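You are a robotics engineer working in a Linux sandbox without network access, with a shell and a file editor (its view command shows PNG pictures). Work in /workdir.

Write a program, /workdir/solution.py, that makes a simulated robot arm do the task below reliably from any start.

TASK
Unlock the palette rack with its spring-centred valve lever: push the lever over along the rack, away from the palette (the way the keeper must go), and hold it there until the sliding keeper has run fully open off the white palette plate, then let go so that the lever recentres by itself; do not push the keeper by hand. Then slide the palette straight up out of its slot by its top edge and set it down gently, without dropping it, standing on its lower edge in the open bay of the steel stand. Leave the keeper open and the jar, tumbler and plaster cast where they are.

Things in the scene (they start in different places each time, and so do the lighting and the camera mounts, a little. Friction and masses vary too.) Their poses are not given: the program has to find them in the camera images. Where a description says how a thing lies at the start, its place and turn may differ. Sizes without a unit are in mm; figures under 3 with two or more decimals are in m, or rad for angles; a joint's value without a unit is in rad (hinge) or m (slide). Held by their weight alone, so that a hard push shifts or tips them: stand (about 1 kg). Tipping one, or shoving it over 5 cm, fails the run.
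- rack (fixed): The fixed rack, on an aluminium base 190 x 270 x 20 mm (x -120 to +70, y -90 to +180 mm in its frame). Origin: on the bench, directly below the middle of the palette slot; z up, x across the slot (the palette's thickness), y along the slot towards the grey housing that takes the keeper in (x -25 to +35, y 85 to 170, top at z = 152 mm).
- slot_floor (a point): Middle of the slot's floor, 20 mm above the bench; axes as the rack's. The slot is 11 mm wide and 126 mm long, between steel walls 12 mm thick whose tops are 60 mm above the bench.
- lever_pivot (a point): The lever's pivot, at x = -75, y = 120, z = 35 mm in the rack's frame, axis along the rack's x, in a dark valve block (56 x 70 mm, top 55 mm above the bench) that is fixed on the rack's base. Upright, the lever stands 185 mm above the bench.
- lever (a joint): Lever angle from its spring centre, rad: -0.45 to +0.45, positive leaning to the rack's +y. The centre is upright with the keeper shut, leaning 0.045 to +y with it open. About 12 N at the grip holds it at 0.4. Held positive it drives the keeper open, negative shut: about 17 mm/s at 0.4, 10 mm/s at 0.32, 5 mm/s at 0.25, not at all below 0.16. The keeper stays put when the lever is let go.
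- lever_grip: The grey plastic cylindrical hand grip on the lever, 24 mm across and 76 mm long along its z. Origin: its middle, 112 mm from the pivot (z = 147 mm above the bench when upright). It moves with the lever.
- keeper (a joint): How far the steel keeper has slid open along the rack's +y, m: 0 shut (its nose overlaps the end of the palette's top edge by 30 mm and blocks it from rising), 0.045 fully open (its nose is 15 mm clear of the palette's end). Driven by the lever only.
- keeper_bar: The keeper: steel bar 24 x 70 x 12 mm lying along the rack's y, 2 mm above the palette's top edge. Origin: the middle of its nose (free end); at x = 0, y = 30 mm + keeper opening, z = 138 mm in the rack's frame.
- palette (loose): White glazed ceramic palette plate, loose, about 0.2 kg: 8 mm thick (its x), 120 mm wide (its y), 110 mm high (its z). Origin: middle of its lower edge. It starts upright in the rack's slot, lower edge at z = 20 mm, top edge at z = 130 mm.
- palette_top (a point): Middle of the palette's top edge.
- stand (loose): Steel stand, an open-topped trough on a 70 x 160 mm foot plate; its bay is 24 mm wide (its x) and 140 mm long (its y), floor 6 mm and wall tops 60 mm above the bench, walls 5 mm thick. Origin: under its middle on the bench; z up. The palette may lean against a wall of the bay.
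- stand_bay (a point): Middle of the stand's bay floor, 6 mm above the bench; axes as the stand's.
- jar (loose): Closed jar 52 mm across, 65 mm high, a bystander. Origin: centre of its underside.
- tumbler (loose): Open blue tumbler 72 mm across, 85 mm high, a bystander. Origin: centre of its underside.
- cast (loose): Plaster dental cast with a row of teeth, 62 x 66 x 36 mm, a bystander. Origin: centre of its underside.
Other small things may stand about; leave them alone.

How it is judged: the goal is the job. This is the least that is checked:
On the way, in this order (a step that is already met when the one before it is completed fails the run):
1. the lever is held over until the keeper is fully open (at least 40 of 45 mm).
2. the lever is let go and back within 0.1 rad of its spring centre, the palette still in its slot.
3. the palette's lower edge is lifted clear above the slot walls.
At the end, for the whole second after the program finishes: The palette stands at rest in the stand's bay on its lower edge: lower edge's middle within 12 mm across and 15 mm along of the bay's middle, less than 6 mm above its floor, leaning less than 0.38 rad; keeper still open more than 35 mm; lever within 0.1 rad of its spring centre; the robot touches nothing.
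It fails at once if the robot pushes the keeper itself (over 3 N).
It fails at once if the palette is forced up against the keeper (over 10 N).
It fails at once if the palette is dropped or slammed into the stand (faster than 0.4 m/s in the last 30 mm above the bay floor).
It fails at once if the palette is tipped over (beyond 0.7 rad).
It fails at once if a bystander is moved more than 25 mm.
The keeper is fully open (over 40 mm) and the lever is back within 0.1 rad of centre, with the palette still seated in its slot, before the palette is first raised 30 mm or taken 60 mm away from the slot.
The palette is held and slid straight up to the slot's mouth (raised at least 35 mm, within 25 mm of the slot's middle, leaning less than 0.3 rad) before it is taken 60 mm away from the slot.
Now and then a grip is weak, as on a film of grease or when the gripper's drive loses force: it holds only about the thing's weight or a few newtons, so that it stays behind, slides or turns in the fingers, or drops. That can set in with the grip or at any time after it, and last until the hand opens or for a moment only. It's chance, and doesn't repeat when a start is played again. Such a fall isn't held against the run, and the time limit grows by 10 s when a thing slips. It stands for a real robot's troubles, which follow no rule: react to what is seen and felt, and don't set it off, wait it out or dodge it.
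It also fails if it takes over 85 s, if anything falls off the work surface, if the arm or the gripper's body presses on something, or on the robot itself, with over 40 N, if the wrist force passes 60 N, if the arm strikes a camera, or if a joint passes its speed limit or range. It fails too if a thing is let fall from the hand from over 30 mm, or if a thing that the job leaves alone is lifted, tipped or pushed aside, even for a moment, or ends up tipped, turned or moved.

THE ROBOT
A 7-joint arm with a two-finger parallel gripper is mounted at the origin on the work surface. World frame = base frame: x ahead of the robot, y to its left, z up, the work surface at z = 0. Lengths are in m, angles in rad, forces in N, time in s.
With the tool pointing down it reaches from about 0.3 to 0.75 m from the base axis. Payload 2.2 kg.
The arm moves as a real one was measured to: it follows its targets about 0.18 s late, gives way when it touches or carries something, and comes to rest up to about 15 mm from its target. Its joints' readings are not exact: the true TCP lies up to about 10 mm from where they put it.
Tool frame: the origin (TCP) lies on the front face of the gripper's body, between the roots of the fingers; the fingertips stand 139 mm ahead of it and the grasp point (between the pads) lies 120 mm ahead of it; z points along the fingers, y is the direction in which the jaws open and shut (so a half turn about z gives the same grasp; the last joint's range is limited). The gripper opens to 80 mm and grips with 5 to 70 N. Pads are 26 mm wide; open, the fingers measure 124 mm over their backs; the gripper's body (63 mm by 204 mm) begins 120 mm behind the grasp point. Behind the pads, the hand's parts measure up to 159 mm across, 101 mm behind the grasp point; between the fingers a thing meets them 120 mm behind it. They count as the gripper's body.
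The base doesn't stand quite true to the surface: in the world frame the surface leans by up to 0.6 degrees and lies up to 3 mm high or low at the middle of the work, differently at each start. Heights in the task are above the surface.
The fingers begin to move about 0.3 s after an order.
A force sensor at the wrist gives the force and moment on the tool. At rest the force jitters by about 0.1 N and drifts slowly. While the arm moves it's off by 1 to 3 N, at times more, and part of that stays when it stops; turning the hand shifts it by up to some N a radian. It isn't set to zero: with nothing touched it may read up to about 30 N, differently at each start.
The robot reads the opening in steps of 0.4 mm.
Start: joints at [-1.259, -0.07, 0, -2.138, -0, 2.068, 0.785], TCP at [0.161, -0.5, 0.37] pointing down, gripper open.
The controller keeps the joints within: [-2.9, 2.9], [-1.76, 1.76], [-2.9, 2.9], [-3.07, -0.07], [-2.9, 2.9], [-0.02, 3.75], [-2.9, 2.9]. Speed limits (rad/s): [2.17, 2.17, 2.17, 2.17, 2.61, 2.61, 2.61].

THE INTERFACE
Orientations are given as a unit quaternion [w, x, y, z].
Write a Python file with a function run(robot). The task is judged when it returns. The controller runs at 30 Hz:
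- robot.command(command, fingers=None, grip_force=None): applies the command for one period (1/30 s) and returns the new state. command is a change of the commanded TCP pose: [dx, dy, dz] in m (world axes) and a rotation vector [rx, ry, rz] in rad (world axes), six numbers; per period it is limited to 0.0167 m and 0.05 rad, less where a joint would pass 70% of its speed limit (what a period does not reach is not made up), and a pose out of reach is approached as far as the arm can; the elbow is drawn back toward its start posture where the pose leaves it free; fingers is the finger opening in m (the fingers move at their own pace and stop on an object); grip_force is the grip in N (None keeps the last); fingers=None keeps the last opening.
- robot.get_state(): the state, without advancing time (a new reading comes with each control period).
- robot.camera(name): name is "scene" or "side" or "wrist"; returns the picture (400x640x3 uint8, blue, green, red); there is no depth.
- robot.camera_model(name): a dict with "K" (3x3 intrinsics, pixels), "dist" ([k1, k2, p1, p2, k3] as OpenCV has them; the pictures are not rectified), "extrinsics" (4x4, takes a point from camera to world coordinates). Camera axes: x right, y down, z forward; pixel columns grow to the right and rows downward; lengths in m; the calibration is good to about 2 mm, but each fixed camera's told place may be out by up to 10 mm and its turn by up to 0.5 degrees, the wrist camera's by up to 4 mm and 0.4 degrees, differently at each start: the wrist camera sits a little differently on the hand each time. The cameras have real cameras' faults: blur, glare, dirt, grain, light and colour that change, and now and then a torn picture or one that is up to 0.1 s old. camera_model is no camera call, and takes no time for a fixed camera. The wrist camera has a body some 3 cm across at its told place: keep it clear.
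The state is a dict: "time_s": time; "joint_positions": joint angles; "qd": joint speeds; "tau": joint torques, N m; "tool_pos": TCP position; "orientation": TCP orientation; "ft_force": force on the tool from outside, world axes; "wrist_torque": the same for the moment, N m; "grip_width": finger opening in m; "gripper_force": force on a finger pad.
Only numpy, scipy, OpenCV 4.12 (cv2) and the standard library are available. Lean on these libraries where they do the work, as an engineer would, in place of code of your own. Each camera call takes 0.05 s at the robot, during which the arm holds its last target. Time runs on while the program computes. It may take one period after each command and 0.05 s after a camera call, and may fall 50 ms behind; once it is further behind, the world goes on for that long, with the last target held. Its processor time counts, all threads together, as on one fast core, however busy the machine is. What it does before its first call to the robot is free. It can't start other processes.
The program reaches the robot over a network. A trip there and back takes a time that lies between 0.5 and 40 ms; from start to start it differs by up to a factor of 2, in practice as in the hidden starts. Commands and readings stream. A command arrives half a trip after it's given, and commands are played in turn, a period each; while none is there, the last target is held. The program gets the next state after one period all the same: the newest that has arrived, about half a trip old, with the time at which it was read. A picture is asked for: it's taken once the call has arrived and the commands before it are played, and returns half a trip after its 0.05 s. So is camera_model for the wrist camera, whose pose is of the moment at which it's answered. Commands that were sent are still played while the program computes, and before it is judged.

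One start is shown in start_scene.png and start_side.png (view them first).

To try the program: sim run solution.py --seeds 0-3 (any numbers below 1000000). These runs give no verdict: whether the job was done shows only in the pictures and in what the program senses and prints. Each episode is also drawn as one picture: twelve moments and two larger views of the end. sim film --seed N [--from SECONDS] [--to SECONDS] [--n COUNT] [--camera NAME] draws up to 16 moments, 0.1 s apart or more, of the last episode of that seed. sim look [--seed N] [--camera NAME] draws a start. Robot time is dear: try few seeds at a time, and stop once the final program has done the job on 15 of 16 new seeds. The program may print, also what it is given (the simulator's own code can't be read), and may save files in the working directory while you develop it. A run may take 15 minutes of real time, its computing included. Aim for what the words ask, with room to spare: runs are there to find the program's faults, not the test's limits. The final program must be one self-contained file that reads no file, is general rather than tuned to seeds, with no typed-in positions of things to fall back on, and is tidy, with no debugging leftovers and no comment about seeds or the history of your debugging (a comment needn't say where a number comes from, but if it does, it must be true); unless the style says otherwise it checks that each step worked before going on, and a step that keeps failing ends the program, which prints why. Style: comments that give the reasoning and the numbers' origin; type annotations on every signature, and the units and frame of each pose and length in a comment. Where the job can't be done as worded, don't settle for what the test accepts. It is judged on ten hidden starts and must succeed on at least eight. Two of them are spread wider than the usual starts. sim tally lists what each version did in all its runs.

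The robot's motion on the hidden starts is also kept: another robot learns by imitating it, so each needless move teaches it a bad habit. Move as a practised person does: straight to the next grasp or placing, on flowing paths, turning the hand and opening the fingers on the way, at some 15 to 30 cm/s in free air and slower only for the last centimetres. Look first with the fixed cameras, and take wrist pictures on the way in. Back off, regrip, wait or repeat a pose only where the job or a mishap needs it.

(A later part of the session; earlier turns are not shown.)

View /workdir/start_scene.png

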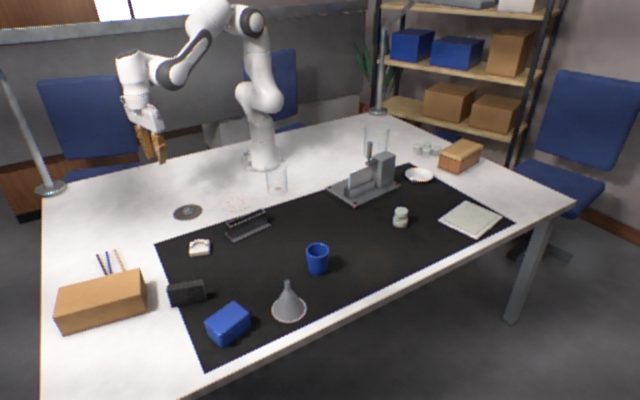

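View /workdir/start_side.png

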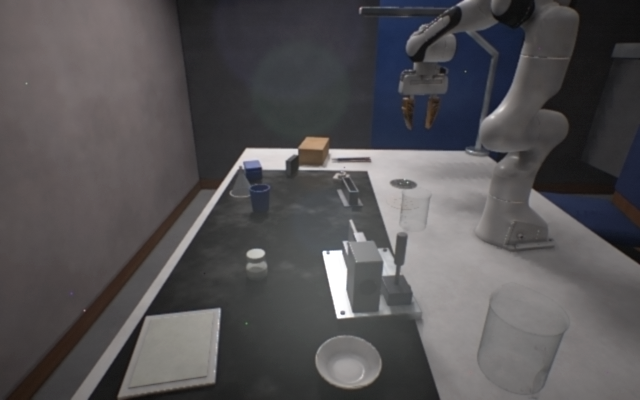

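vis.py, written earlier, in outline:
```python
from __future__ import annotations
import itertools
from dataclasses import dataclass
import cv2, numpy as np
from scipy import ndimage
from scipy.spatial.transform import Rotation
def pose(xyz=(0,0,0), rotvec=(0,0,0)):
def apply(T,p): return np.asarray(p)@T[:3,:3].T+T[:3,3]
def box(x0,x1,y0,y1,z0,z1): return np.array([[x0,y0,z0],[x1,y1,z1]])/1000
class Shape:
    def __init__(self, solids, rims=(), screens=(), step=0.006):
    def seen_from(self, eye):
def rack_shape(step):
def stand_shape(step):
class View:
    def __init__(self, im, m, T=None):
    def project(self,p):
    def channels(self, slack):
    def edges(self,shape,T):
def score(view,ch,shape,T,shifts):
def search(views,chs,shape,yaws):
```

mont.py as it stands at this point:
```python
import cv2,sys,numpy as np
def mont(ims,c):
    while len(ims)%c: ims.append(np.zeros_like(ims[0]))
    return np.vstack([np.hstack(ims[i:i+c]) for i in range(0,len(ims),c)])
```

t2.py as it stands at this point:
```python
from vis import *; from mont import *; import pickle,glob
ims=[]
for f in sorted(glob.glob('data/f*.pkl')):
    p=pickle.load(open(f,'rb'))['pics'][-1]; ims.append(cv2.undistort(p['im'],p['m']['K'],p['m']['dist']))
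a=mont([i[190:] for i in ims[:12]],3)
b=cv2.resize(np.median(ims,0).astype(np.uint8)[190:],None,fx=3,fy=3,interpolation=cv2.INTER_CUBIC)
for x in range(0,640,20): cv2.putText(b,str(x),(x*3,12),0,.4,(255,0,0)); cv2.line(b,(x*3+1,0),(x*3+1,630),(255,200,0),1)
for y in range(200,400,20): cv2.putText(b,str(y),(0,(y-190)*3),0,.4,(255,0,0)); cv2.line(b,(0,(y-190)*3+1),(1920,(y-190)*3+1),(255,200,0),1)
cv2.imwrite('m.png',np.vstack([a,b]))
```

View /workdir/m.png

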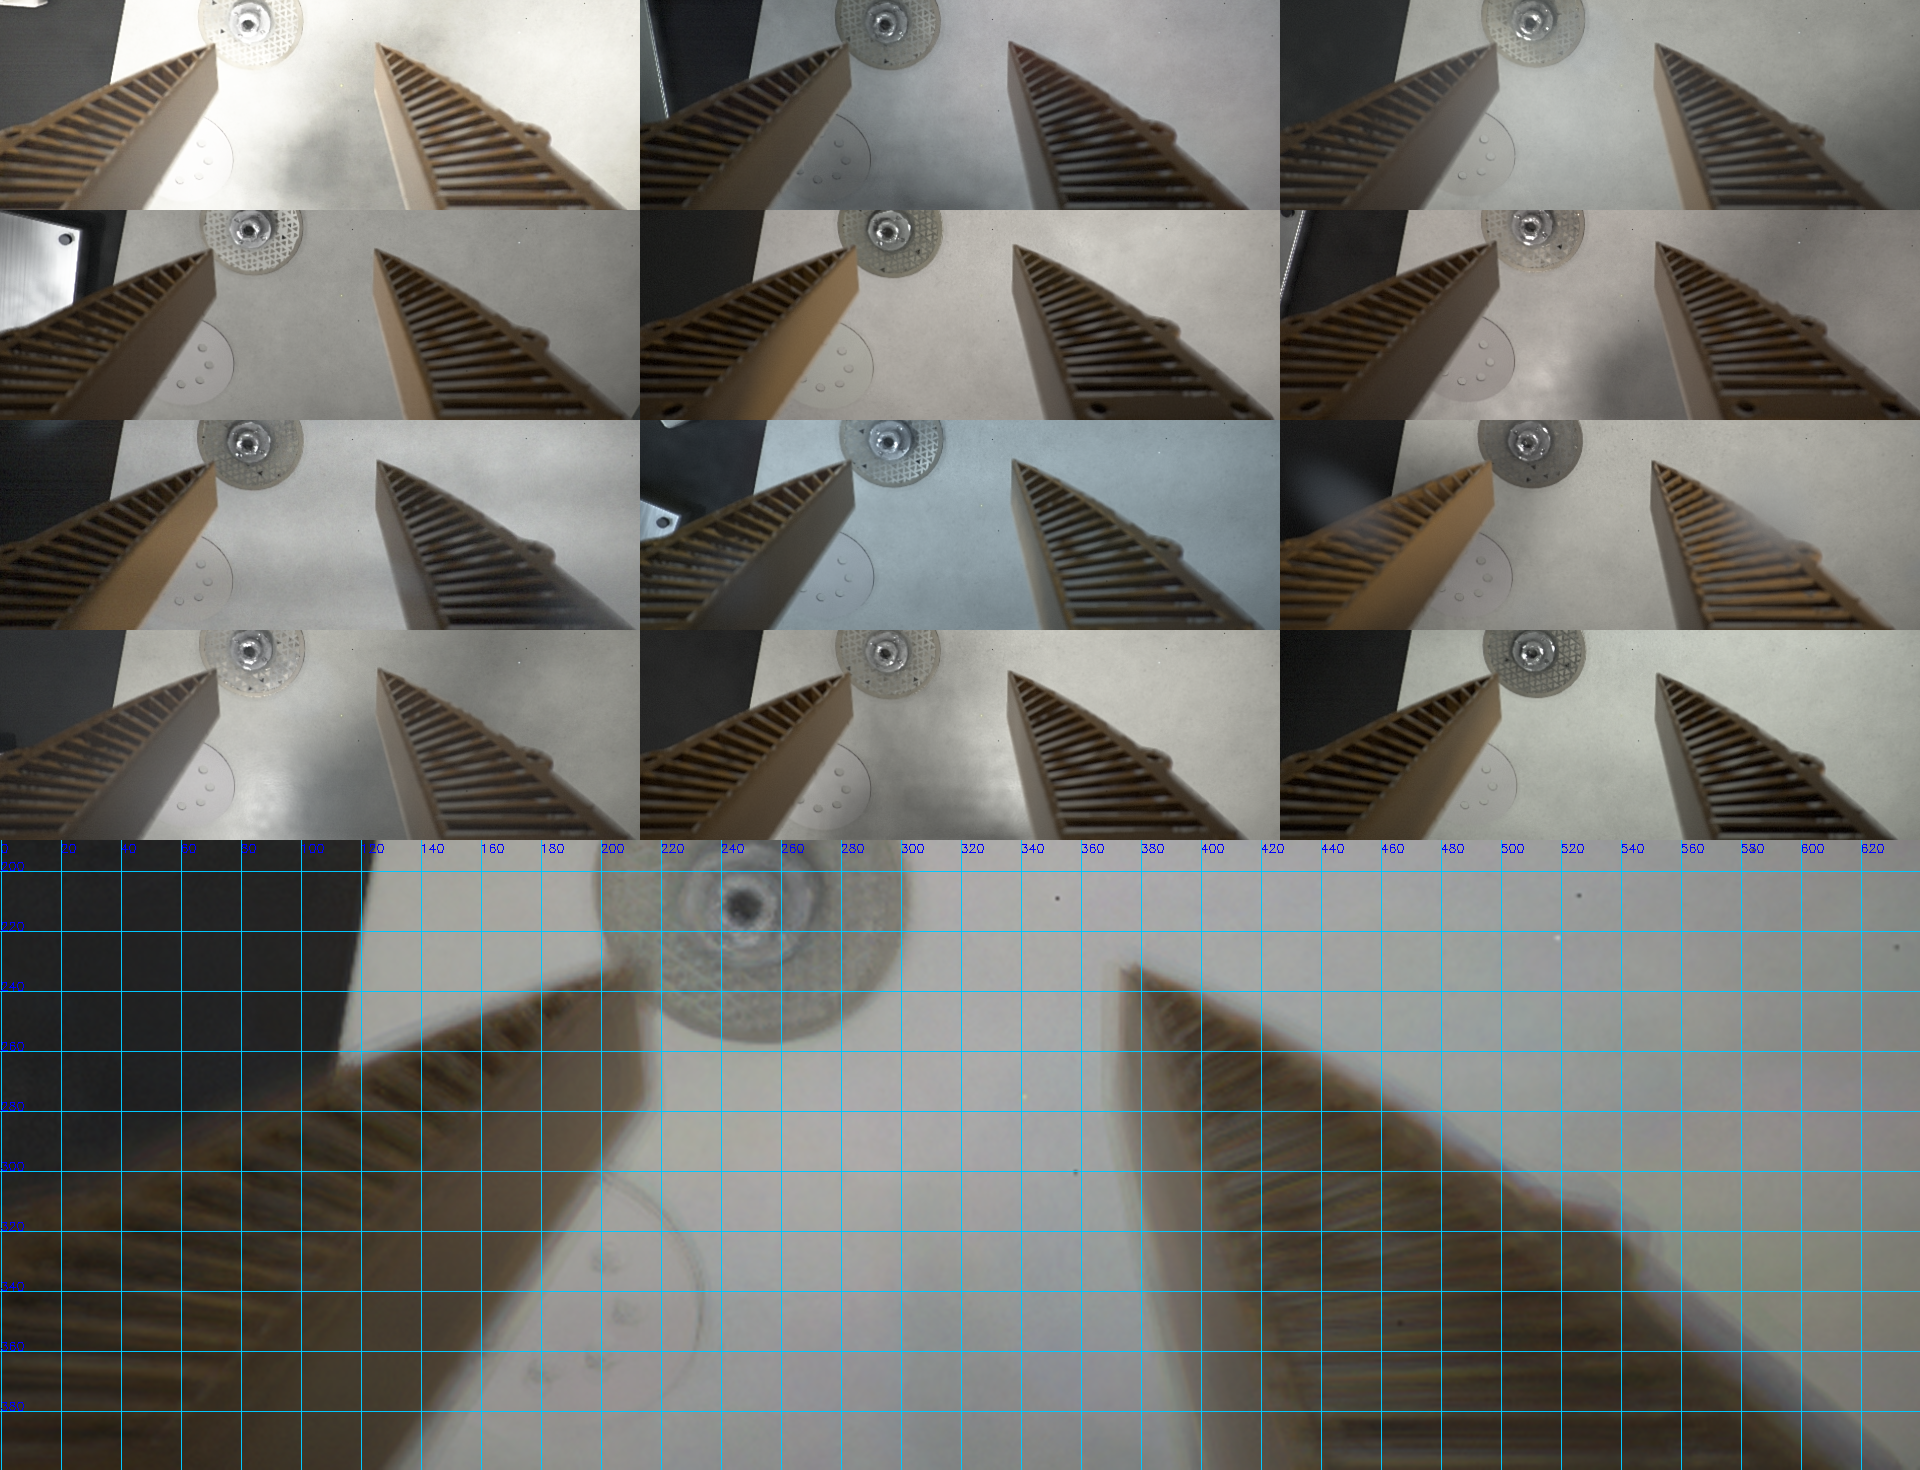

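```bash
cd /workdir; cat > t3.py <<'E'
from vis import *; import pickle
np.set_printoptions(precision=1,suppress=True)
p=pickle.load(open('data/f00.pkl','rb'))['pics'][-1]
T=pose(p['s']['tool_pos'],Rotation.from_quat(p['s']['orientation'],scalar_first=True).as_rotvec())
M=np.linalg.inv(T)@p['m']['extrinsics'];Ki=np.linalg.inv(p['m']['K'])
def bp(u,v,ax,val):
    d=M[:3,:3]@Ki@[u,v,1]; return 1000*(M[:3,3]+d*(val/1000-M[ax,3])/d[ax])
for u,v in[(211,232),(214.5,277),(128,399)]: print(bp(u,v,1,-40.2),bp(u,v,2,139))
for u,v in[(374,232),(373,277),(400,399)]: print(bp(u,v,1,40.2),bp(u,v,2,139))
for u,v in[(376,231),(440,264),(500,303),(600,380),(209,231),(160,248),(112,267),(20,312)]: print(bp(u,v,0,13))
E
python3 t3.py
```

```text
[ 10.1 -40.2 138.1] [  9.9 -40.5 139. ]
[-14.3 -40.2 138.1] [-14.7 -40.5 139. ]
[-12.3 -40.2  49.9] [-89.5 -94.7 139. ]
[ 13.4  40.2 128.3] [  9.9  41.5 139. ]
[ -9.   40.2 126.8] [-14.7  41.7 139. ]
[-14.1  40.2  52.1] [-89.5  59.1 139. ]
[ 13.   41.5 131.1]
[13.  61.1 90.9]
[13.  71.1 60.8]
[13.  78.3 26.5]
[ 13.  -38.9 131. ]
[ 13.  -52.7 108. ]
[ 13.  -62.1  88. ]
[ 13.  -71.2  55.4]
```

```bash
cd /workdir; cat > solution.py <<'E'
"""Unlock the palette rack with its lever, then move the palette to the stand.

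Things are found by matching wire-frame models, built from the task's dimensions, to the edges
in the pictures: steel looks anything from black to white, but its edges stay put. The fixed
cameras give a rough place and the wrist camera sharpens it on the way in.

Lengths are in m, angles in rad, forces in N and times in s unless a comment says otherwise.
A "pose" is a 4x4 matrix taking points from a thing's frame to the world, or to the frame named.
"""
from __future__ import annotations

import itertools
import time
from collections.abc import Callable, Sequence
from typing import Any

import cv2
import numpy as np
from numpy.typing import ArrayLike
from scipy import ndimage, optimize
from scipy.spatial.transform import Rotation

cv2.setNumThreads(1)  # The time of all threads is charged, so more of them gain nothing.

Array = np.ndarray

# The robot, from its description.
PERIOD = 1 / 30
FINGER_LENGTH = 0.139  # TCP to fingertips, along the tool's z
FULL_OPENING = 0.080
LAG = 0.2  # s: the arm's 0.18, plus a typical trip over the network

# The things, from the task. Rack frame and stand frame: z up from the bench.
PIVOT = np.array([-0.075, 0.120, 0.035])  # lever pivot, rack frame
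GRIP_RADIUS = 0.012
LEVER_TOP = 0.185
HOUSING_TOP = 0.152
KEEPER_TRAVEL = 0.045
SLOT_FLOOR = 0.020
WALL_TOP = 0.060  # the slot's walls and the stand's alike
BAY_FLOOR = 0.006
PALETTE_HEIGHT = 0.110

# Choices.
FREE_SPEED = 0.28  # m/s in free air
TURN_SPEED = 1.25  # rad/s; a command is cut off at 1.5
PUSH_ANGLE = 0.39  # near the keeper's top speed, yet 7 mm of finger travel from the 0.45 stop
PUSH_HEIGHT = 0.152  # fingertips above the bench: stays mid-grip as the lever leans
BITE = 0.038  # how far the fingertips reach over the palette's top edge: twice 139 - 120 mm
GRIP_FORCE = 40.0  # 20 times the palette's weight
PALETTE_OPENING = 0.050  # 21 mm to spare on either face
FORCE_LIMIT = 32.0  # above the lever's 12 N plus sensor error, well below the 60 N allowed
TRIES = 3


class Failure(Exception):
    """A step cannot be done; the message says why."""


# ---------------------------------------------------------------------------- geometry


def pose(xyz: ArrayLike = (0, 0, 0), rotvec: ArrayLike = (0, 0, 0)) -> Array:
    """The pose with this origin (m) and rotation vector (rad)."""
    matrix = np.eye(4)
    matrix[:3, :3] = Rotation.from_rotvec(rotvec).as_matrix()
    matrix[:3, 3] = xyz
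    return matrix


def apply(frame: Array, points: ArrayLike) -> Array:
    """Points (m) given in `frame`, expressed in that pose's parent frame."""
    return np.asarray(points) @ frame[:3, :3].T + frame[:3, 3]


def yaw_of(frame: Array) -> float:
    """Heading of a pose's x axis about the world's z, rad."""
    return float(np.arctan2(frame[1, 0], frame[0, 0]))


def box(x0: float, x1: float, y0: float, y1: float, z0: float, z1: float) -> Array:
    """Low and high corner (m) of a box whose bounds are given in mm."""
    return np.array([[x0, y0, z0], [x1, y1, z1]]) / 1000


def corners(bounds: Array) -> Array:
    """The corners of a box, m."""
    return np.unique(list(itertools.product(*bounds.T)), axis=0)


def outline(*boxes: Array) -> list[Array]:
    """The edges of boxes as pairs of end points, m. A flat box gives a rectangle."""
    return [np.array([a, b]) for bounds in boxes
            for a, b in itertools.combinations(corners(bounds), 2) if np.sum(a != b) == 1]


class Shape:
    """A wire frame sampled every `step`, with the boxes that can hide it (m, own frame)."""

    def __init__(self, lines: Sequence[Array], solids: Sequence[Array], step: float) -> None:
        points, directions = [], []
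        for start, end in lines:
            length = np.linalg.norm(end - start)
            count = round(length / step)
            for share in (np.arange(count) + 0.5) / max(count, 1):
                points.append(start + share * (end - start))
                directions.append((end - start) / length)
        self.points, self.directions = np.array(points), np.array(directions)
        # Shrunk by 0.2 mm, so that a box does not hide the edges on its own surface.
        self.solids = np.reshape(solids, (-1, 2, 3)) + np.array([[2e-4], [-2e-4]])

    def seen_from(self, eye: Array) -> tuple[Array, Array]:
        """Samples and their directions in sight of `eye` (own frame), by the ray-slab test."""
        points = self.points[:, None]
        ray = eye - points + 1e-12
        low, high = (self.solids[:, 0] - points) / ray, (self.solids[:, 1] - points) / ray
        enter, leave = np.minimum(low, high).max(2), np.maximum(low, high).min(2)
        seen = ~((enter < leave) & (leave > 0)).any(1)
        return self.points[seen], self.directions[seen]


# Rack frame. The slot's 12 mm end walls were checked against pictures.
BASE = box(-120, 70, -90, 180, 0, 20)
HOUSING = box(-25, 35, 85, 170, 20, 152)
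FIXED_PARTS = [BASE, HOUSING, box(-103, -47, 85, 155, 20, 55), box(-17.5, 17.5, -75, 75, 20, 60)]
LEVER = box(-86, -64, 109, 131, 109, 185)  # a square stand-in for the round grip
MOVING_PARTS = [LEVER, box(-12, 12, 30, 85, 132, 144), box(-4, 4, -60, 60, 60, 130)]
RACK_PARTS = FIXED_PARTS + MOVING_PARTS
RACK_FAR = Shape(outline(*RACK_PARTS), RACK_PARTS, 0.020)
RACK_NEAR = Shape(outline(*FIXED_PARTS), RACK_PARTS, 0.008)

# Stand frame: foot plate, trough, and the rim of the bay.
STAND_PARTS = [box(-35, 35, -80, 80, 0, 6), box(-17, 17, -75, 75, 6, 60)]
STAND_LINES = outline(*STAND_PARTS, box(-12, 12, -70, 70, 60, 60))
STAND_FAR = Shape(STAND_LINES, STAND_PARTS, 0.016)
STAND_NEAR = Shape(STAND_LINES, STAND_PARTS, 0.005)

# Palette frame.
PLATE = box(-4, 4, -60, 60, 0, 110)
PALETTE = Shape(outline(PLATE), [PLATE], 0.003)

# One finger's outline as the wrist camera sees it, measured in pictures: tool frame, with y
# counted outward from the pad. It runs down the back, across the tip and up the pad's far edge.
FINGER = np.array([[13, 31, 58], [13, 21.3, 89.5], [12.7, 13.2, 107], [12.3, 0.5, 136.5],
                   [-12.3, 0.3, 136.5], [-13, 0, 50]]) / 1000
FINGER_ROOT = np.array([[13, 42, 15], [-13, 0, 15]]) / 1000


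def finger_points(points: Array, opening: float) -> list[Array]:
    """Points of one finger (see FINGER) on both fingers at this opening; m, tool frame."""
    return [(points + (0, opening / 2, 0)) * (1, side, 1) for side in (-1, 1)]


def keeper_shape(opening: float) -> Shape:
    """The keeper's top face outside the housing at this opening (m); rack frame."""
    nose = 30 + 1000 * opening
    return Shape(outline(box(-12, 12, nose, nose, 144, 144)), [HOUSING], 0.001)


# ---------------------------------------------------------------------------- vision

BINS = 12  # edge directions told apart, 15 degrees each


def no_pause() -> None:
    """Stands in for Arm.keep_moving while the arm is at rest."""


class View:
    """A rectified picture's brightness gradients, and the camera's pose when it was taken."""

    def __init__(self, picture: Array, model: dict[str, Array], camera: Array) -> None:
        self.intrinsics, self.camera = model["K"], camera
        grey = cv2.undistort(cv2.cvtColor(picture, cv2.COLOR_BGR2GRAY), model["K"], model["dist"])
        # The square root gives dark steel on the black mat as much say as bright aluminium.
        grey = cv2.GaussianBlur(np.sqrt(grey.astype(np.float32) + 10), (0, 0), 0.8)
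        self.gx, self.gy = (cv2.Sobel(grey, cv2.CV_32F, *axis, scale=1 / 8)
                            for axis in ((1, 0), (0, 1)))
        # Most pixels are flat, so the median gradient measures the grain.
        self.faint = max(0.08, 3 * float(np.median(np.abs(self.gy[::4, ::4]))))
        self.clear = np.zeros(grey.shape, np.uint8)  # 1 where the picture may be used
        self.clear[3:-3, 3:-3] = 1

    def project(self, points: Array) -> Array:
        """Pixels of world points (m)."""
        rays = (points - self.camera[:3, 3]) @ self.camera[:3, :3] @ self.intrinsics.T
        return rays[..., :2] / rays[..., 2:]

    def hide(self, points: Array, margin: int) -> None:
        """Ignore what lies behind the hull of these world points (m), plus `margin` pixels."""
        hull = cv2.convexHull(self.project(points).astype(np.int32))
        cv2.fillConvexPoly(self.clear, hull, 0)
        cv2.polylines(self.clear, [hull], True, 0, 2 * margin)

    def edges(self, shape: Shape, frame: Array) -> tuple[Array, Array, Array, Array]:
        """A shape's samples in sight: world points (m), pixels, unit normals, pixels per mm."""
        points, directions = shape.seen_from(apply(np.linalg.inv(frame), self.camera[:3, 3]))
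        pixels = self.project(apply(frame, points))
        along = self.project(apply(frame, points + 0.001 * directions)) - pixels
        length = np.linalg.norm(along, axis=1) + 1e-9
        return apply(frame, points), pixels, along[:, ::-1] * (1, -1) / length[:, None], length

    def strength(self, gx: Array, gy: Array, nx: ArrayLike, ny: ArrayLike) -> Array:
        """How clearly (0 to 1) gradients show an edge with this normal, whichever side is light."""
        across = np.maximum(np.abs(nx * gx + ny * gy) - 1.5 * np.abs(nx * gy - ny * gx), 0)
        return across / (across + self.faint)

    def profiles(self, pixels: Array, normals: Array, reach: int) -> tuple[Array, Array, Array]:
        """Along each normal: offsets (pixels), edge strength there, and whether it is usable."""
        offsets = np.arange(-reach, reach + 0.25, 0.5)
        grid = (pixels[:, None] + offsets[:, None] * normals[:, None]).astype(np.float32)
        gx, gy = (cv2.remap(g, grid, None, cv2.INTER_LINEAR) for g in (self.gx, self.gy))
        usable = cv2.remap(self.clear, grid, None, cv2.INTER_NEAREST).all(1)
        return offsets, self.strength(gx, gy, normals[:, :1], normals[:, 1:]), usable

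    def support(self, shape: Shape, frame: Array, reach: int = 1) -> float:
        """Mean edge strength (0 to 1) under a shape; 0 if too little of it is in the picture."""
        _, pixels, normals, length = self.edges(shape, frame)
        if len(pixels) < 8:
            return 0.0
        _, strength, usable = self.profiles(pixels, normals, reach)
        if usable.sum() < 8:
            return 0.0
        return float(np.average(strength.max(1)[usable], weights=length[usable]))

    def fit(self, shape: Shape, guess: Array, spread: ArrayLike, reaches: Sequence[int],
            pause: Callable[[], None] = no_pause) -> Array:
        """The pose near `guess` that lays the shape on the picture's edges.

        `spread` is how far the guess may be out: x, y, z (m) and turns about them (rad), in the
        shape's frame. Each round looks for edges within its entry of `reaches` (pixels).
        """
        spread, step = np.asarray(spread), np.zeros(6)  # step: in units of spread
        frame = guess
        for reach in reaches:
            points, pixels, normals, length = self.edges(shape, frame)
            offsets, strength, usable = self.profiles(pixels, normals, reach)
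            # Of the edges within reach, favour the nearest: parallel ones lie close together.
            peaks = strength * (strength == ndimage.maximum_filter1d(strength, 3, axis=1))
            peaks[:, [0, -1]] = 0
            best = np.argmax(peaks * np.exp(-(offsets / reach) ** 2), axis=1)
            weight = peaks[np.arange(len(best)), best] * usable * np.sqrt(length / length.max())
            local = apply(np.linalg.inv(frame), points)
            nudged = [self.project(apply(frame @ pose(*np.split(0.01 * nudge, 2)), local))
                      for nudge in np.diag(spread)]
            slope = np.einsum("kij,ij->ik", np.array(nudged) - pixels, normals) / 0.01
            # Samples along one edge share their error, so each counts as if good to 2 pixels.
            scale = weight / 2
            wanted = (offsets[best] + slope @ step) * scale
            slope = slope * scale[:, None]
            step = solve_robustly(slope, wanted, step, outlier=reach / 10)
            frame = guess @ pose(*np.split(step * spread, 2))
            pause()
        return frame


def solve_robustly(matrix: Array, wanted: Array, start: Array, outlier: float) -> Array:
    """The x with matrix @ x near `wanted`, outliers aside, under a unit Gaussian prior on x."""
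    def cost(x: Array) -> tuple[float, Array]:
        miss = (matrix @ x - wanted) / outlier
        return (outlier ** 2 * np.log1p(miss ** 2).sum() + x @ x,
                2 * outlier * matrix.T @ (miss / (1 + miss ** 2)) + 2 * x)
    return optimize.minimize(cost, start, jac=True, method="L-BFGS-B", options={"maxiter": 30}).x


class EdgeMaps:
    """A view's edge strength for each direction, to try many placements of a shape quickly."""

    def __init__(self, view: View, shrink: int, pause: Callable[[], None] = no_pause) -> None:
        self.view, self.shrink = view, shrink
        gx, gy = (cv2.blur(g, (shrink, shrink))[::shrink, ::shrink] for g in (view.gx, view.gy))
        hidden = view.clear[::shrink, ::shrink] == 0
        maps = []
        for angle in np.arange(BINS) * np.pi / BINS:
            edge = view.strength(gx, gy, float(np.cos(angle)), float(np.sin(angle)))
            edge = cv2.dilate(edge, cv2.getStructuringElement(cv2.MORPH_CROSS, (3, 3)))
            edge -= 0.7 * cv2.blur(edge, (25, 25))  # Clutter matches anything: mark it down.
            edge[hidden] = 0.2  # Unseen counts as neither for nor against: half a good match.
            maps.append(edge)
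            pause()
        self.maps = np.array(maps)

    def score(self, shape: Shape, frame: Array, shifts: Array) -> Array:
        """How well the shape matches when moved from `frame` by each world shift (m)."""
        view = self.view
        points, _, normals, length = view.edges(shape, frame)
        bins = np.round(np.arctan2(normals[:, 1], normals[:, 0]) * BINS / np.pi).astype(np.int32)
        to_pixels = view.camera[:3, :3] @ view.intrinsics.T / (self.shrink, self.shrink, 1)
        rays = ((points - view.camera[:3, 3]) @ to_pixels).T.astype(np.float32)[:, :, None]
        u, v, depth = rays + (shifts @ to_pixels).T.astype(np.float32)[:, None]
        _, height, width = self.maps.shape
        column = np.clip(u / depth + 0.5, 0, width - 1).astype(np.int32)
        row = np.clip(v / depth + 0.5, 0, height - 1).astype(np.int32)
        found = self.maps.take((bins[:, None] % BINS * height + row) * width + column)
        return (length / length.sum()).astype(np.float32) @ found

    def best_near(self, shape: Shape, guess: Array, shifts: Array, turns: ArrayLike,
                  pause: Callable[[], None] = no_pause) -> Array:
        """The best pose among these world shifts (m) and turns about its z (rad) of `guess`."""
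        frames, scores = [guess @ pose(rotvec=(0, 0, turn)) for turn in turns], []
        for frame in frames:
            scores.append(self.score(shape, frame, shifts))
            pause()
        turn, shift = np.unravel_index(np.argmax(scores), np.shape(scores))
        return pose(shifts[shift]) @ frames[turn]


def grid(xs: ArrayLike, ys: ArrayLike, zs: ArrayLike = (0.0,)) -> Array:
    """All combinations of the coordinates, one point to a row."""
    return np.stack(np.meshgrid(xs, ys, zs, indexing="ij"), -1).reshape(-1, 3)


def search_bench(views: Sequence[View], shape: Shape, yaws: Array, name: str,
                 taken: Callable[[Array], Array] | None = None,
                 pause: Callable[[], None] = no_pause) -> Array:
    """The pose, anywhere in the arm's reach, at which the fixed views agree best with a shape.

    `taken` tells which world points (m) are known to be occupied by something else.
    """
    cell, tile = 0.007, 36  # about 2 pixels; a tile is small enough to share one set of edges
    xs, ys = 0.28 + cell * np.arange(2 * tile), cell * np.arange(-2 * tile, 2 * tile)
    shifts = grid(*[cell * (np.arange(tile) - tile // 2)] * 2)
    total = np.zeros((len(yaws), len(xs), len(ys)))
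    for view in views:
        maps, scores = EdgeMaps(view, 1, pause), np.zeros(total.shape)
        for (k, yaw), i, j in itertools.product(enumerate(yaws), range(0, len(xs), tile),
                                                range(0, len(ys), tile)):
            centre = pose((xs[i + tile // 2], ys[j + tile // 2], 0), (0, 0, yaw))
            scores[k, i:i + tile, j:j + tile] = maps.score(shape, centre, shifts).reshape(tile, -1)
            pause()
        # Each camera's calibration may displace what it sees by a couple of cells.
        total += ndimage.maximum_filter(scores, (1, 5, 5)) / len(views)
    total = ndimage.uniform_filter(total, (1, 3, 3))
    if taken is not None:
        total[:, taken(grid(xs, ys)).reshape(len(xs), len(ys))] = 0
    k, i, j = np.unravel_index(np.argmax(total), total.shape)
    if total[k, i, j] < 0.25:
        raise Failure(f"the fixed cameras do not show the {name}")
    return pose((xs[i], ys[j], 0), (0, 0, yaws[k]))


# ---------------------------------------------------------------------------- motion


def hand_rotation(yaw: float, pitch: float) -> Rotation:
    """Tool pointing down with its x axis at heading `yaw`, then tipped about its y (rad)."""
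    return Rotation.from_euler("ZXY", (yaw, np.pi, pitch))


class Arm:
    """Moves the hand by overlapping strokes, which add up to one flowing path.

    A "target" is [x, y, z, yaw, pitch]: the point between the fingertips (m, world) and the
    angles of hand_rotation.
    """

    def __init__(self, robot: Any) -> None:
        self.robot, self.state = robot, robot.get_state()
        self.sent = self.tool()  # the TCP pose commanded so far
        self.origin = np.r_[self.tips(), yaw_of(self.sent), 0.0]
        self.goal = self.origin.copy()  # the target once all strokes are played
        self.strokes: list[tuple[float, float, float, Array]] = []  # start, duration, ramp, change
        self.clock = 0.0  # s of commands given; it stands still during a picture
        self.times, self.targets = [self.now()], [self.origin]
        self.trim = np.zeros(6)  # added to the command: shift (m), rotation vector (rad); world
        self.trimming = True
        self.opening, self.grip_force = FULL_OPENING, GRIP_FORCE
        self.forces = [np.array(self.state["ft_force"])]
        self.force_zero = self.forces[0]
        self.busy_since = time.process_time()

    def now(self) -> float:
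        """Time of the newest reading."""
        return self.state["time_s"]

    def tool(self) -> Array:
        """The TCP's pose as the joints read it."""
        turn = Rotation.from_quat(self.state["orientation"], scalar_first=True)
        return pose(self.state["tool_pos"], turn.as_rotvec())

    def tips(self) -> Array:
        """The point between the fingertips as the joints read it; m, world."""
        return apply(self.tool(), (0, 0, FINGER_LENGTH))

    def force(self, periods: int = 3) -> Array:
        """Mean force on the tool over the last periods, less the sensor's zero; N, world."""
        return np.mean(self.forces[-periods:], axis=0) - self.force_zero

    def zero_force(self) -> None:
        """Take the present force as none."""
        self.force_zero = np.mean(self.forces[-8:], axis=0)

    def target(self) -> Array:
        """Where the strokes put the hand at present."""
        target = self.origin.copy()
        for start, duration, ramp, change in self.strokes:
            # Speed rises and falls along half cosines and is steady between them.
            t = np.clip([self.clock - start, self.clock - start - duration + ramp], 0, None)
            covered = np.where(t < ramp, (t - ramp / np.pi * np.sin(np.pi * t / ramp)) / 2,
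                               t - ramp / 2)
            target += change * (covered[0] - covered[1]) / (duration - ramp)
        return target

    def stroke(self, goal: ArrayLike, speed: float = FREE_SPEED, ramp: float = 0.45) -> float:
        """Start a stroke that changes the goal; returns the clock time at which it ends."""
        change = np.asarray(goal) - self.goal
        duration = ramp + max(ramp, np.linalg.norm(change[:3]) / speed,
                              np.linalg.norm(change[3:]) / TURN_SPEED)
        self.strokes.append((self.clock, duration, ramp, change))
        self.goal = self.goal + change
        return self.clock + duration

    def shift(self, change: ArrayLike, speed: float = FREE_SPEED, ramp: float = 0.45) -> float:
        """A stroke that moves the goal by `change` (m, world) without turning."""
        return self.stroke(self.goal + np.r_[change, 0, 0], speed, ramp)

    def halt(self, at: Array | None = None) -> None:
        """Drop all strokes and stay at the present target, or at the target given."""
        self.origin = self.target() if at is None else at
        self.goal, self.strokes = self.origin.copy(), []

    def lagged_target(self) -> Array:
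        """The target that the arm should have reached by the newest reading."""
        recent = np.array(self.targets[-20:])
        return np.array([np.interp(self.now() - LAG, self.times[-20:], axis) for axis in recent.T])

    def tick(self) -> None:
        """Play one period."""
        if self.trimming:
            # The arm stops up to 15 mm off; integrate that away, gently enough for the lag.
            due = self.lagged_target()
            turn = hand_rotation(*due[3:]) * Rotation.from_matrix(self.tool()[:3, :3]).inv()
            self.trim += 2.5 * PERIOD * np.r_[due[:3] - self.tips(), turn.as_rotvec()]
            self.trim = np.clip(self.trim, *np.outer((-1, 1), [0.03] * 3 + [0.06] * 3))
        self.clock += PERIOD
        target = self.target()
        turn = Rotation.from_rotvec(self.trim[3:]) * hand_rotation(*target[3:])
        place = target[:3] + self.trim[:3] - turn.apply((0, 0, FINGER_LENGTH))
        step = np.array([place - self.sent[:3, 3],
                         (turn * Rotation.from_matrix(self.sent[:3, :3]).inv()).as_rotvec()])
        # Keep within the controller's limits, so that `sent` stays true.
        step /= np.maximum(1, np.linalg.norm(step, axis=1) / (0.0165, 0.049))[:, None]
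        self.sent[:3, :3] = Rotation.from_rotvec(step[1]).as_matrix() @ self.sent[:3, :3]
        self.sent[:3, 3] += step[0]
        self.times.append(self.now())
        self.targets.append(target)
        self.state = self.robot.command(step.ravel(), self.opening, self.grip_force)
        self.busy_since = time.process_time()
        self.forces.append(np.array(self.state["ft_force"]))
        if np.linalg.norm(self.force()) > FORCE_LIMIT:
            raise Failure("the hand ran into something")

    def keep_moving(self) -> None:
        """Called from long computations: plays a period before the arm runs out of commands."""
        if time.process_time() - self.busy_since > PERIOD / 2:
            self.tick()

    def run_until(self, clock: float, stop: Callable[[], bool] | None = None) -> bool:
        """Play up to this clock time; returns whether `stop` ended it early."""
        while self.clock < clock:
            self.tick()
            if stop is not None and stop():
                return True
        return False

    def picture(self, name: str) -> tuple[Array, Array]:
        """A picture, and the TCP's pose when it was taken."""
        picture = self.robot.camera(name)
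        self.times.append(self.robot.get_state()["time_s"] - PERIOD)  # The target was held.
        self.targets.append(self.targets[-1])
        self.state = self.robot.get_state()
        tool = self.tool()
        self.tick()
        return picture, tool


# ---------------------------------------------------------------------------- the job


class Job:
    """The steps of the task, and what is known of the scene so far."""

    def __init__(self, robot: Any) -> None:
        self.robot, self.arm = robot, Arm(robot)
        self.lens = robot.camera_model("wrist")
        self.mount = np.linalg.inv(self.arm.tool()) @ self.lens["extrinsics"]  # camera, tool frame
        self.check_mount()
        self.fixed_views = [self.fixed_view(name) for name in ("scene", "side")]
        self.rack = search_bench(self.fixed_views, RACK_FAR, np.radians(np.arange(-72, 73, 6)),
                                 "rack")
        self.stand = np.eye(4)
        self.held: Array | None = None  # the palette's pose in the tool frame, while it is held

    # ------------------------------------------------------------------------ looking

    def fixed_view(self, name: str) -> View:
        """The median of three pictures, which thins the grain and outvotes a torn one."""
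        picture = np.median([self.robot.camera(name) for _ in range(3)], axis=0).astype(np.uint8)
        model = self.robot.camera_model(name)
        return View(picture, model, model["extrinsics"])

    def check_mount(self) -> None:
        """Correct the wrist camera's told place (4 mm, 0.4 degrees) by where it sees the fingers."""
        fingers = Shape([np.array(line) for finger in finger_points(FINGER, FULL_OPENING)
                         for line in itertools.pairwise(finger)], [], 0.002)
        for _ in range(TRIES):
            view = View(self.robot.camera("wrist"), self.lens, self.mount)
            shifts = grid(*[np.linspace(-0.005, 0.005, 11)] * 3)
            seen = EdgeMaps(view, 2).best_near(fingers, np.eye(4), shifts, [0.0])
            seen = view.fit(fingers, seen, [0.003] * 3 + [0.003] * 3, (6, 4, 3))
            if view.support(fingers, seen) > 0.5:
                self.mount = np.linalg.inv(seen) @ self.mount
                return

    def wrist_view(self) -> tuple[View, Array]:
        """A wrist picture with the fingers blanked out, and the TCP's pose at that moment."""
        picture, tool = self.arm.picture("wrist")
        view = View(picture, self.lens, tool @ self.mount)
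        for finger in finger_points(np.vstack([FINGER, FINGER_ROOT]), self.arm.state["grip_width"]):
            view.hide(apply(tool, finger), 8)
        return view, tool

    def locate(self, view: View, shape: Shape, guess: Array, rough: bool) -> Array | None:
        """The pose of a thing on the bench from a wrist view, or None if it does not match.

        A `rough` guess is one from the fixed cameras, and gets a wider search.
        """
        pause = self.arm.keep_moving
        span, turns = (0.036, np.arange(-4, 5) * 0.045) if rough else (0.015, (-0.025, 0, 0.025))
        across = np.arange(-span, span + 1e-6, 0.003)
        level = pose(guess[:3, 3], (0, 0, yaw_of(guess)))
        start = EdgeMaps(view, 2, pause).best_near(
            shape, level, grid(across, across, (-0.007, 0, 0.007)), turns, pause)
        # Tilt is only the bench's 0.6 degrees and the joints' reading error.
        found = view.fit(shape, start, (0.01, 0.01, 0.008, 0.008, 0.008, 0.05), (6, 4, 3, 2), pause)
        return found if view.support(shape, found) > 0.4 else None

    def find_stand(self) -> None:
        """Place the stand roughly, from the pictures taken at the start."""
        for view in self.fixed_views:
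            for part in RACK_PARTS:
                view.hide(apply(self.rack, corners(part)), 3)

        def on_rack(points: Array) -> Array:
            local = apply(np.linalg.inv(self.rack), points)[:, :2]
            return ((local > BASE[0, :2] - 0.02) & (local < BASE[1, :2] + 0.02)).all(1)

        self.stand = search_bench(self.fixed_views, STAND_FAR, np.radians(np.arange(-90, 90, 7.5)),
                                  "stand", on_rack, self.arm.keep_moving)

    def follow_rack(self, view: View, rough: bool = False) -> bool:
        """Update the rack's pose, and bend the hand's path to match; returns whether it was seen."""
        found = self.locate(view, RACK_NEAR, self.rack, rough)
        if found is None:
            return False
        goal = self.arm.goal.copy()
        goal[:3] = apply(found @ np.linalg.inv(self.rack), goal[:3])
        goal[3] += yaw_of(found) - yaw_of(self.rack)
        self.rack = found
        self.arm.stroke(goal, ramp=0.25)
        return True

    def keeper_opening(self, view: View) -> float | None:
        """How far the keeper stands open (m), from its nose's edge; None if that is unclear."""
        openings = np.arange(-0.002, KEEPER_TRAVEL + 0.0035, 0.001)
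        scores = []
        for opening in openings:
            scores.append(view.support(keeper_shape(opening), self.rack))
            self.arm.keep_moving()
        return float(openings[np.argmax(scores)]) if max(scores) > 0.35 else None

    # ------------------------------------------------------------------------ the lever

    def at_rack(self, x: float, y: float, z: float, turn: float = 0.0) -> Array:
        """The target with the fingertips at this point (m) and heading (rad) in the rack's frame."""
        return np.r_[apply(self.rack, (x, y, z)), yaw_of(self.rack) + turn, 0.0]

    def at_lever(self, angle: float, gap: float = 0.0, z: float = PUSH_HEIGHT) -> Array:
        """The target with the trailing fingertip `gap` short of the lever leaning at `angle`."""
        touch = PIVOT[1] + (PUSH_HEIGHT - PIVOT[2]) * np.tan(angle) - GRIP_RADIUS / np.cos(angle)
        return self.at_rack(PIVOT[0], touch - gap + FULL_OPENING / 2, z)

    def reach_lever(self) -> None:
        """Come down with the open fingers astride the lever, one flat pad ready to push it.

        Pushing needs no grip, and with the hand this way round the camera is over the keeper.
        """
        arm = self.arm
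        arm.run_until(arm.stroke(self.at_lever(0, 0.012, LEVER_TOP + 0.075), ramp=0.6) - 0.3)
        # Down to 15 mm above the lever at once; further only when the rack has been seen.
        arm.stroke(self.at_lever(0, 0.012, LEVER_TOP + 0.015), 0.15)
        if not any(self.follow_rack(self.wrist_view()[0], rough=True) for _ in range(2 * TRIES)):
            raise Failure("the wrist camera does not find the rack")
        end = arm.stroke(self.at_lever(0, 0.012), 0.15, 0.35)
        arm.run_until(end - 0.25)
        self.follow_rack(self.wrist_view()[0])
        arm.run_until(end)

    def hold_lever(self) -> None:
        """Push the lever over and hold it until the keeper is seen fully open."""
        arm = self.arm
        arm.zero_force()
        arm.run_until(arm.stroke(self.at_lever(PUSH_ANGLE), 0.09, 0.4))
        start = arm.now()
        self.find_stand()
        while arm.now() < start + 4:
            view, _ = self.wrist_view()
            found = self.locate(view, RACK_NEAR, self.rack, False)
            print(round(arm.now()-start,2), self.keeper_opening(view), arm.force().round(1), (found-self.rack)[:3,3].round(4))

    def release_lever(self) -> None:
        """Draw back, so that the spring brings the lever home, and rise clear of it."""
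        arm = self.arm
        arm.run_until(arm.stroke(self.at_lever(0, 0.008), 0.14, 0.35) - 0.35)
        arm.run_until(arm.stroke(self.at_lever(0, 0.008, LEVER_TOP + 0.03), ramp=0.35) - 0.3)
        self.wrist_view()

    # ------------------------------------------------------------------------ the palette

    def grasp(self) -> None:
        arm = self.arm
        top = SLOT_FLOOR + PALETTE_HEIGHT
        end = arm.stroke(self.at_rack(0, 0, LEVER_TOP + 0.03, np.pi / 2), ramp=0.4)
        arm.run_until(arm.clock + 0.3)
        arm.opening = PALETTE_OPENING
        arm.run_until(end - 0.5)
        end = arm.stroke(self.at_rack(0, 0, top - BITE, np.pi / 2), 0.14, 0.5)
        arm.run_until(arm.clock + 0.6)
        self.follow_rack(self.wrist_view()[0])
        arm.run_until(end)
        self.wrist_view()
        arm.opening = 0.0
        arm.run_until(arm.clock + 1.3)
        self.wrist_view()
        end = arm.shift((0, 0, 0.2), 0.15)
        while arm.clock < end:
            arm.run_until(arm.clock + 0.3)
            self.wrist_view()
        goal = np.r_[self.stand[:2, 3], arm.goal[2], yaw_of(self.stand) + np.pi / 2, 0]
        arm.run_until(arm.stroke(goal) - 0.4)
        goal[2] = 0.17
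        end = arm.stroke(goal, 0.15)
        rough = True
        while arm.clock < end + 0.3:
            view, tool = self.wrist_view()
            self.held = pose((0, 0, FINGER_LENGTH - BITE + PALETTE_HEIGHT)) @ pose(rotvec=(np.pi, 0, 0)) @ pose(rotvec=(0, 0, -np.pi / 2))
            view.hide(apply(tool @ self.held, corners(PLATE)), 5)
            found = self.locate(view, STAND_NEAR, self.stand, rough)
            print(found is not None and (found[:3, 3].round(4), yaw_of(found)))
            if found is not None:
                self.stand, rough = found, False
                arm.stroke(np.r_[self.stand[:2, 3], goal[2], yaw_of(self.stand) + np.pi / 2, 0], ramp=0.25)
        z = self.stand[2, 3] + BAY_FLOOR + PALETTE_HEIGHT - BITE
        print("expect", z)
        arm.run_until(arm.shift((0, 0, z + 0.015 - arm.goal[2]), 0.1) - 0.2)
        end = arm.shift((0, 0, -0.025), 0.025, 0.2)
        arm.run_until(end + 0.5)
        self.wrist_view()
        arm.opening = 0.06
        arm.run_until(arm.clock + 1.0)
        arm.run_until(arm.shift((0, 0, 0.09)) + 0.2)
        self.wrist_view()


def run(robot: Any) -> None:
    """Do the task, or stop and print why not."""
    try:
        job = Job(robot)
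        job.reach_lever()
        job.hold_lever()
        job.release_lever()
        job.grasp()
    except Failure as failure:
        print(f"Stopped: {failure}")
E
cat > hook.py <<'E'

# ---- development recorder
import pickle as _pk, sys as _sys
_run=run
class _Rec:
    def __init__(s,r): s.r=r; s.log=[]; s.pics=[]; s.ev=[]; s.job=None
    def get_state(s): return s.r.get_state()
    def camera_model(s,n): return s.r.camera_model(n)
    def camera(s,n):
        s0=s.r.get_state(); im=s.r.camera(n); s.pics.append(dict(name=n,im=im,s0=s0,s=s.r.get_state(),who=_sys._getframe(3).f_code.co_name)); return im
    def command(s,c,f=None,g=None):
        a=_sys._getframe(1).f_locals['self']
        if '_inject' in globals(): f,g=_inject(s,a,f,g)
        st=s.r.command(c,f,g); s.log.append(dict(st,target=a.targets[-1],trim=a.trim.copy(),fing=f,due=a.lagged_target(),tips=apply(pose(st['tool_pos'],Rotation.from_quat(st['orientation'],scalar_first=True).as_rotvec()),(0,0,.139)))); return st
def run(robot):
    R=_Rec(robot)
    def wrap(name):
        f=getattr(Job,name)
        def g(self,*a,**k):
            R.job=self; t=robot.get_state()['time_s']; n0=len(R.pics); out=f(self,*a,**k)
            R.ev.append(dict(name=name,t=t,t1=robot.get_state()['time_s'],pic=len(R.pics)-1,out=out if not isinstance(out,tuple) else None,rack=self.rack.copy(),stand=self.stand.copy(),held=None if self.held is None else self.held.copy(),args=[x for x in a if isinstance(x,(np.ndarray,bool,float))]))
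            return out
        setattr(Job,name,g)
    for n in list(vars(Job)):
        if callable(getattr(Job,n)) and not n.startswith(('_','at_','fixed_','check_mount','wrist_view')): wrap(n)
    try: _run(R)
    finally:
        print('END t=%.1f'%robot.get_state()['time_s'])
        f=f'data/r_{time.time_ns()}.pkl'; j=R.job
        _pk.dump(dict(log=R.log,pics=R.pics,ev=R.ev,mount=j and j.mount,lens=j and j.lens,models={n:robot.camera_model(n) for n in('scene','side')}),open(f,'wb')); print(f)
E
cat > go.sh <<'E'
#!/bin/bash
cat solution.py hook.py $2 > dev.py
sim run dev.py --seeds $1 > last.log 2>&1
awk '/^seed [0-9]+: /{s=$2+0} /^ *data\/r_/{system("mv " $1 " data/r" s ".pkl")}' last.log
grep -v "data/r_\|drawn, picture" last.log; grep "drawn" last.log | tail -1
E
chmod +x go.sh
cat > t4.py <<'E'
from solution import *; import pickle,glob; from mont import *
np.set_printoptions(precision=1,suppress=True)
fingers = Shape([np.array(line) for finger in finger_points(FINGER, FULL_OPENING) for line in itertools.pairwise(finger)], [], 0.002)
A=[];ims=[]
for f in sorted(glob.glob('data/f*.pkl')):
    p=pickle.load(open(f,'rb'))['pics'][-1]
    T=pose(p['s']['tool_pos'],Rotation.from_quat(p['s']['orientation'],scalar_first=True).as_rotvec())
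    t=time.process_time()
    view=View(p['im'],p['m'],np.linalg.inv(T)@p['m']['extrinsics'])
    s0=EdgeMaps(view,2).best_near(fingers,np.eye(4),grid(*[np.linspace(-0.005, 0.005, 11)] * 3),[0.])
    s=view.fit(fingers,s0,[.003]*6,(6,4,3)); d=(apply(s,(0,0,.13))-(0,0,.13))*1000;A.append(d)
    print(s0[:3,3]*1000,d,np.degrees(Rotation.from_matrix(s[:3,:3]).as_rotvec()),round(view.support(fingers,s),2),round(time.process_time()-t,3))
print(np.mean(A,0),np.std(A,0))
E
OMP_NUM_THREADS=1 python3 t4.py
```

```text
[-2.  2.  5.] [-2.5  1.7  4.5] [ 0.1 -0.  -0. ] 0.77 0.064
[-1. -2.  4.] [-1.  -1.9  4.2] [ 0.  -0.1 -0. ] 0.84 0.043
[-2.  2.  5.] [-2.6  1.8  7.1] [ 0. -0.  0.] 0.81 0.055
[1. 2. 0.] [1.2 1.3 1.4] [ 0.1 -0.  -0. ] 0.84 0.05
[2. 1. 3.] [1.4 0.9 7.5] [ 0.  -0.  -0.1] 0.85 0.046
[4. 2. 5.] [3.8 2.1 5.3] [ 0.  -0.1  0. ] 0.84 0.046
[0. 2. 3.] [0.2 2.  2.9] [-0.  -0.1 -0.1] 0.84 0.05
[0. 0. 5.] [0.3 0.3 4.9] [ 0.  -0.1 -0. ] 0.82 0.048
[0. 0. 2.] [-0.3 -0.7  4.1] [-0.1 -0.   0. ] 0.8 0.053
[0. 3. 5.] [0.1 3.2 6.1] [ 0. -0.  0.] 0.75 0.044
[-1. -1.  2.] [-1.5 -1.7  5.7] [ 0.  -0.1 -0.1] 0.86 0.049
[-2.  2.  5.] [-2.5  2.   7. ] [-0. -0. -0.] 0.85 0.049
[1. 0. 3.] [1.5 0.3 1.6] [ 0.  -0.1  0. ] 0.76 0.046
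[0. 3. 4.] [0.7 3.1 2.8] [ 0.  -0.1 -0. ] 0.85 0.048
[-1.  2.  2.] [-0.8  1.7  3.4] [ 0. -0. -0.] 0.83 0.051
[ 1. -2.  0.] [ 1.1 -2.7  1.9] [ 0.  -0.  -0.1] 0.81 0.054
[-2.  0.  4.] [-1.5  0.4  3.4] [-0.  -0.1 -0. ] 0.78 0.032
[3. 1. 0.] [3.2 0.4 0.5] [ 0.  -0.1  0. ] 0.82 0.034
[-2.  1.  4.] [-1.8  1.2  3.4] [-0.  -0.1 -0. ] 0.8 0.03
[ 0. -1.  3.] [ 0.3 -1.1  4. ] [ 0. -0.  0.] 0.78 0.049
[-0.   0.7  4.1] [1.8 1.6 1.9]
```

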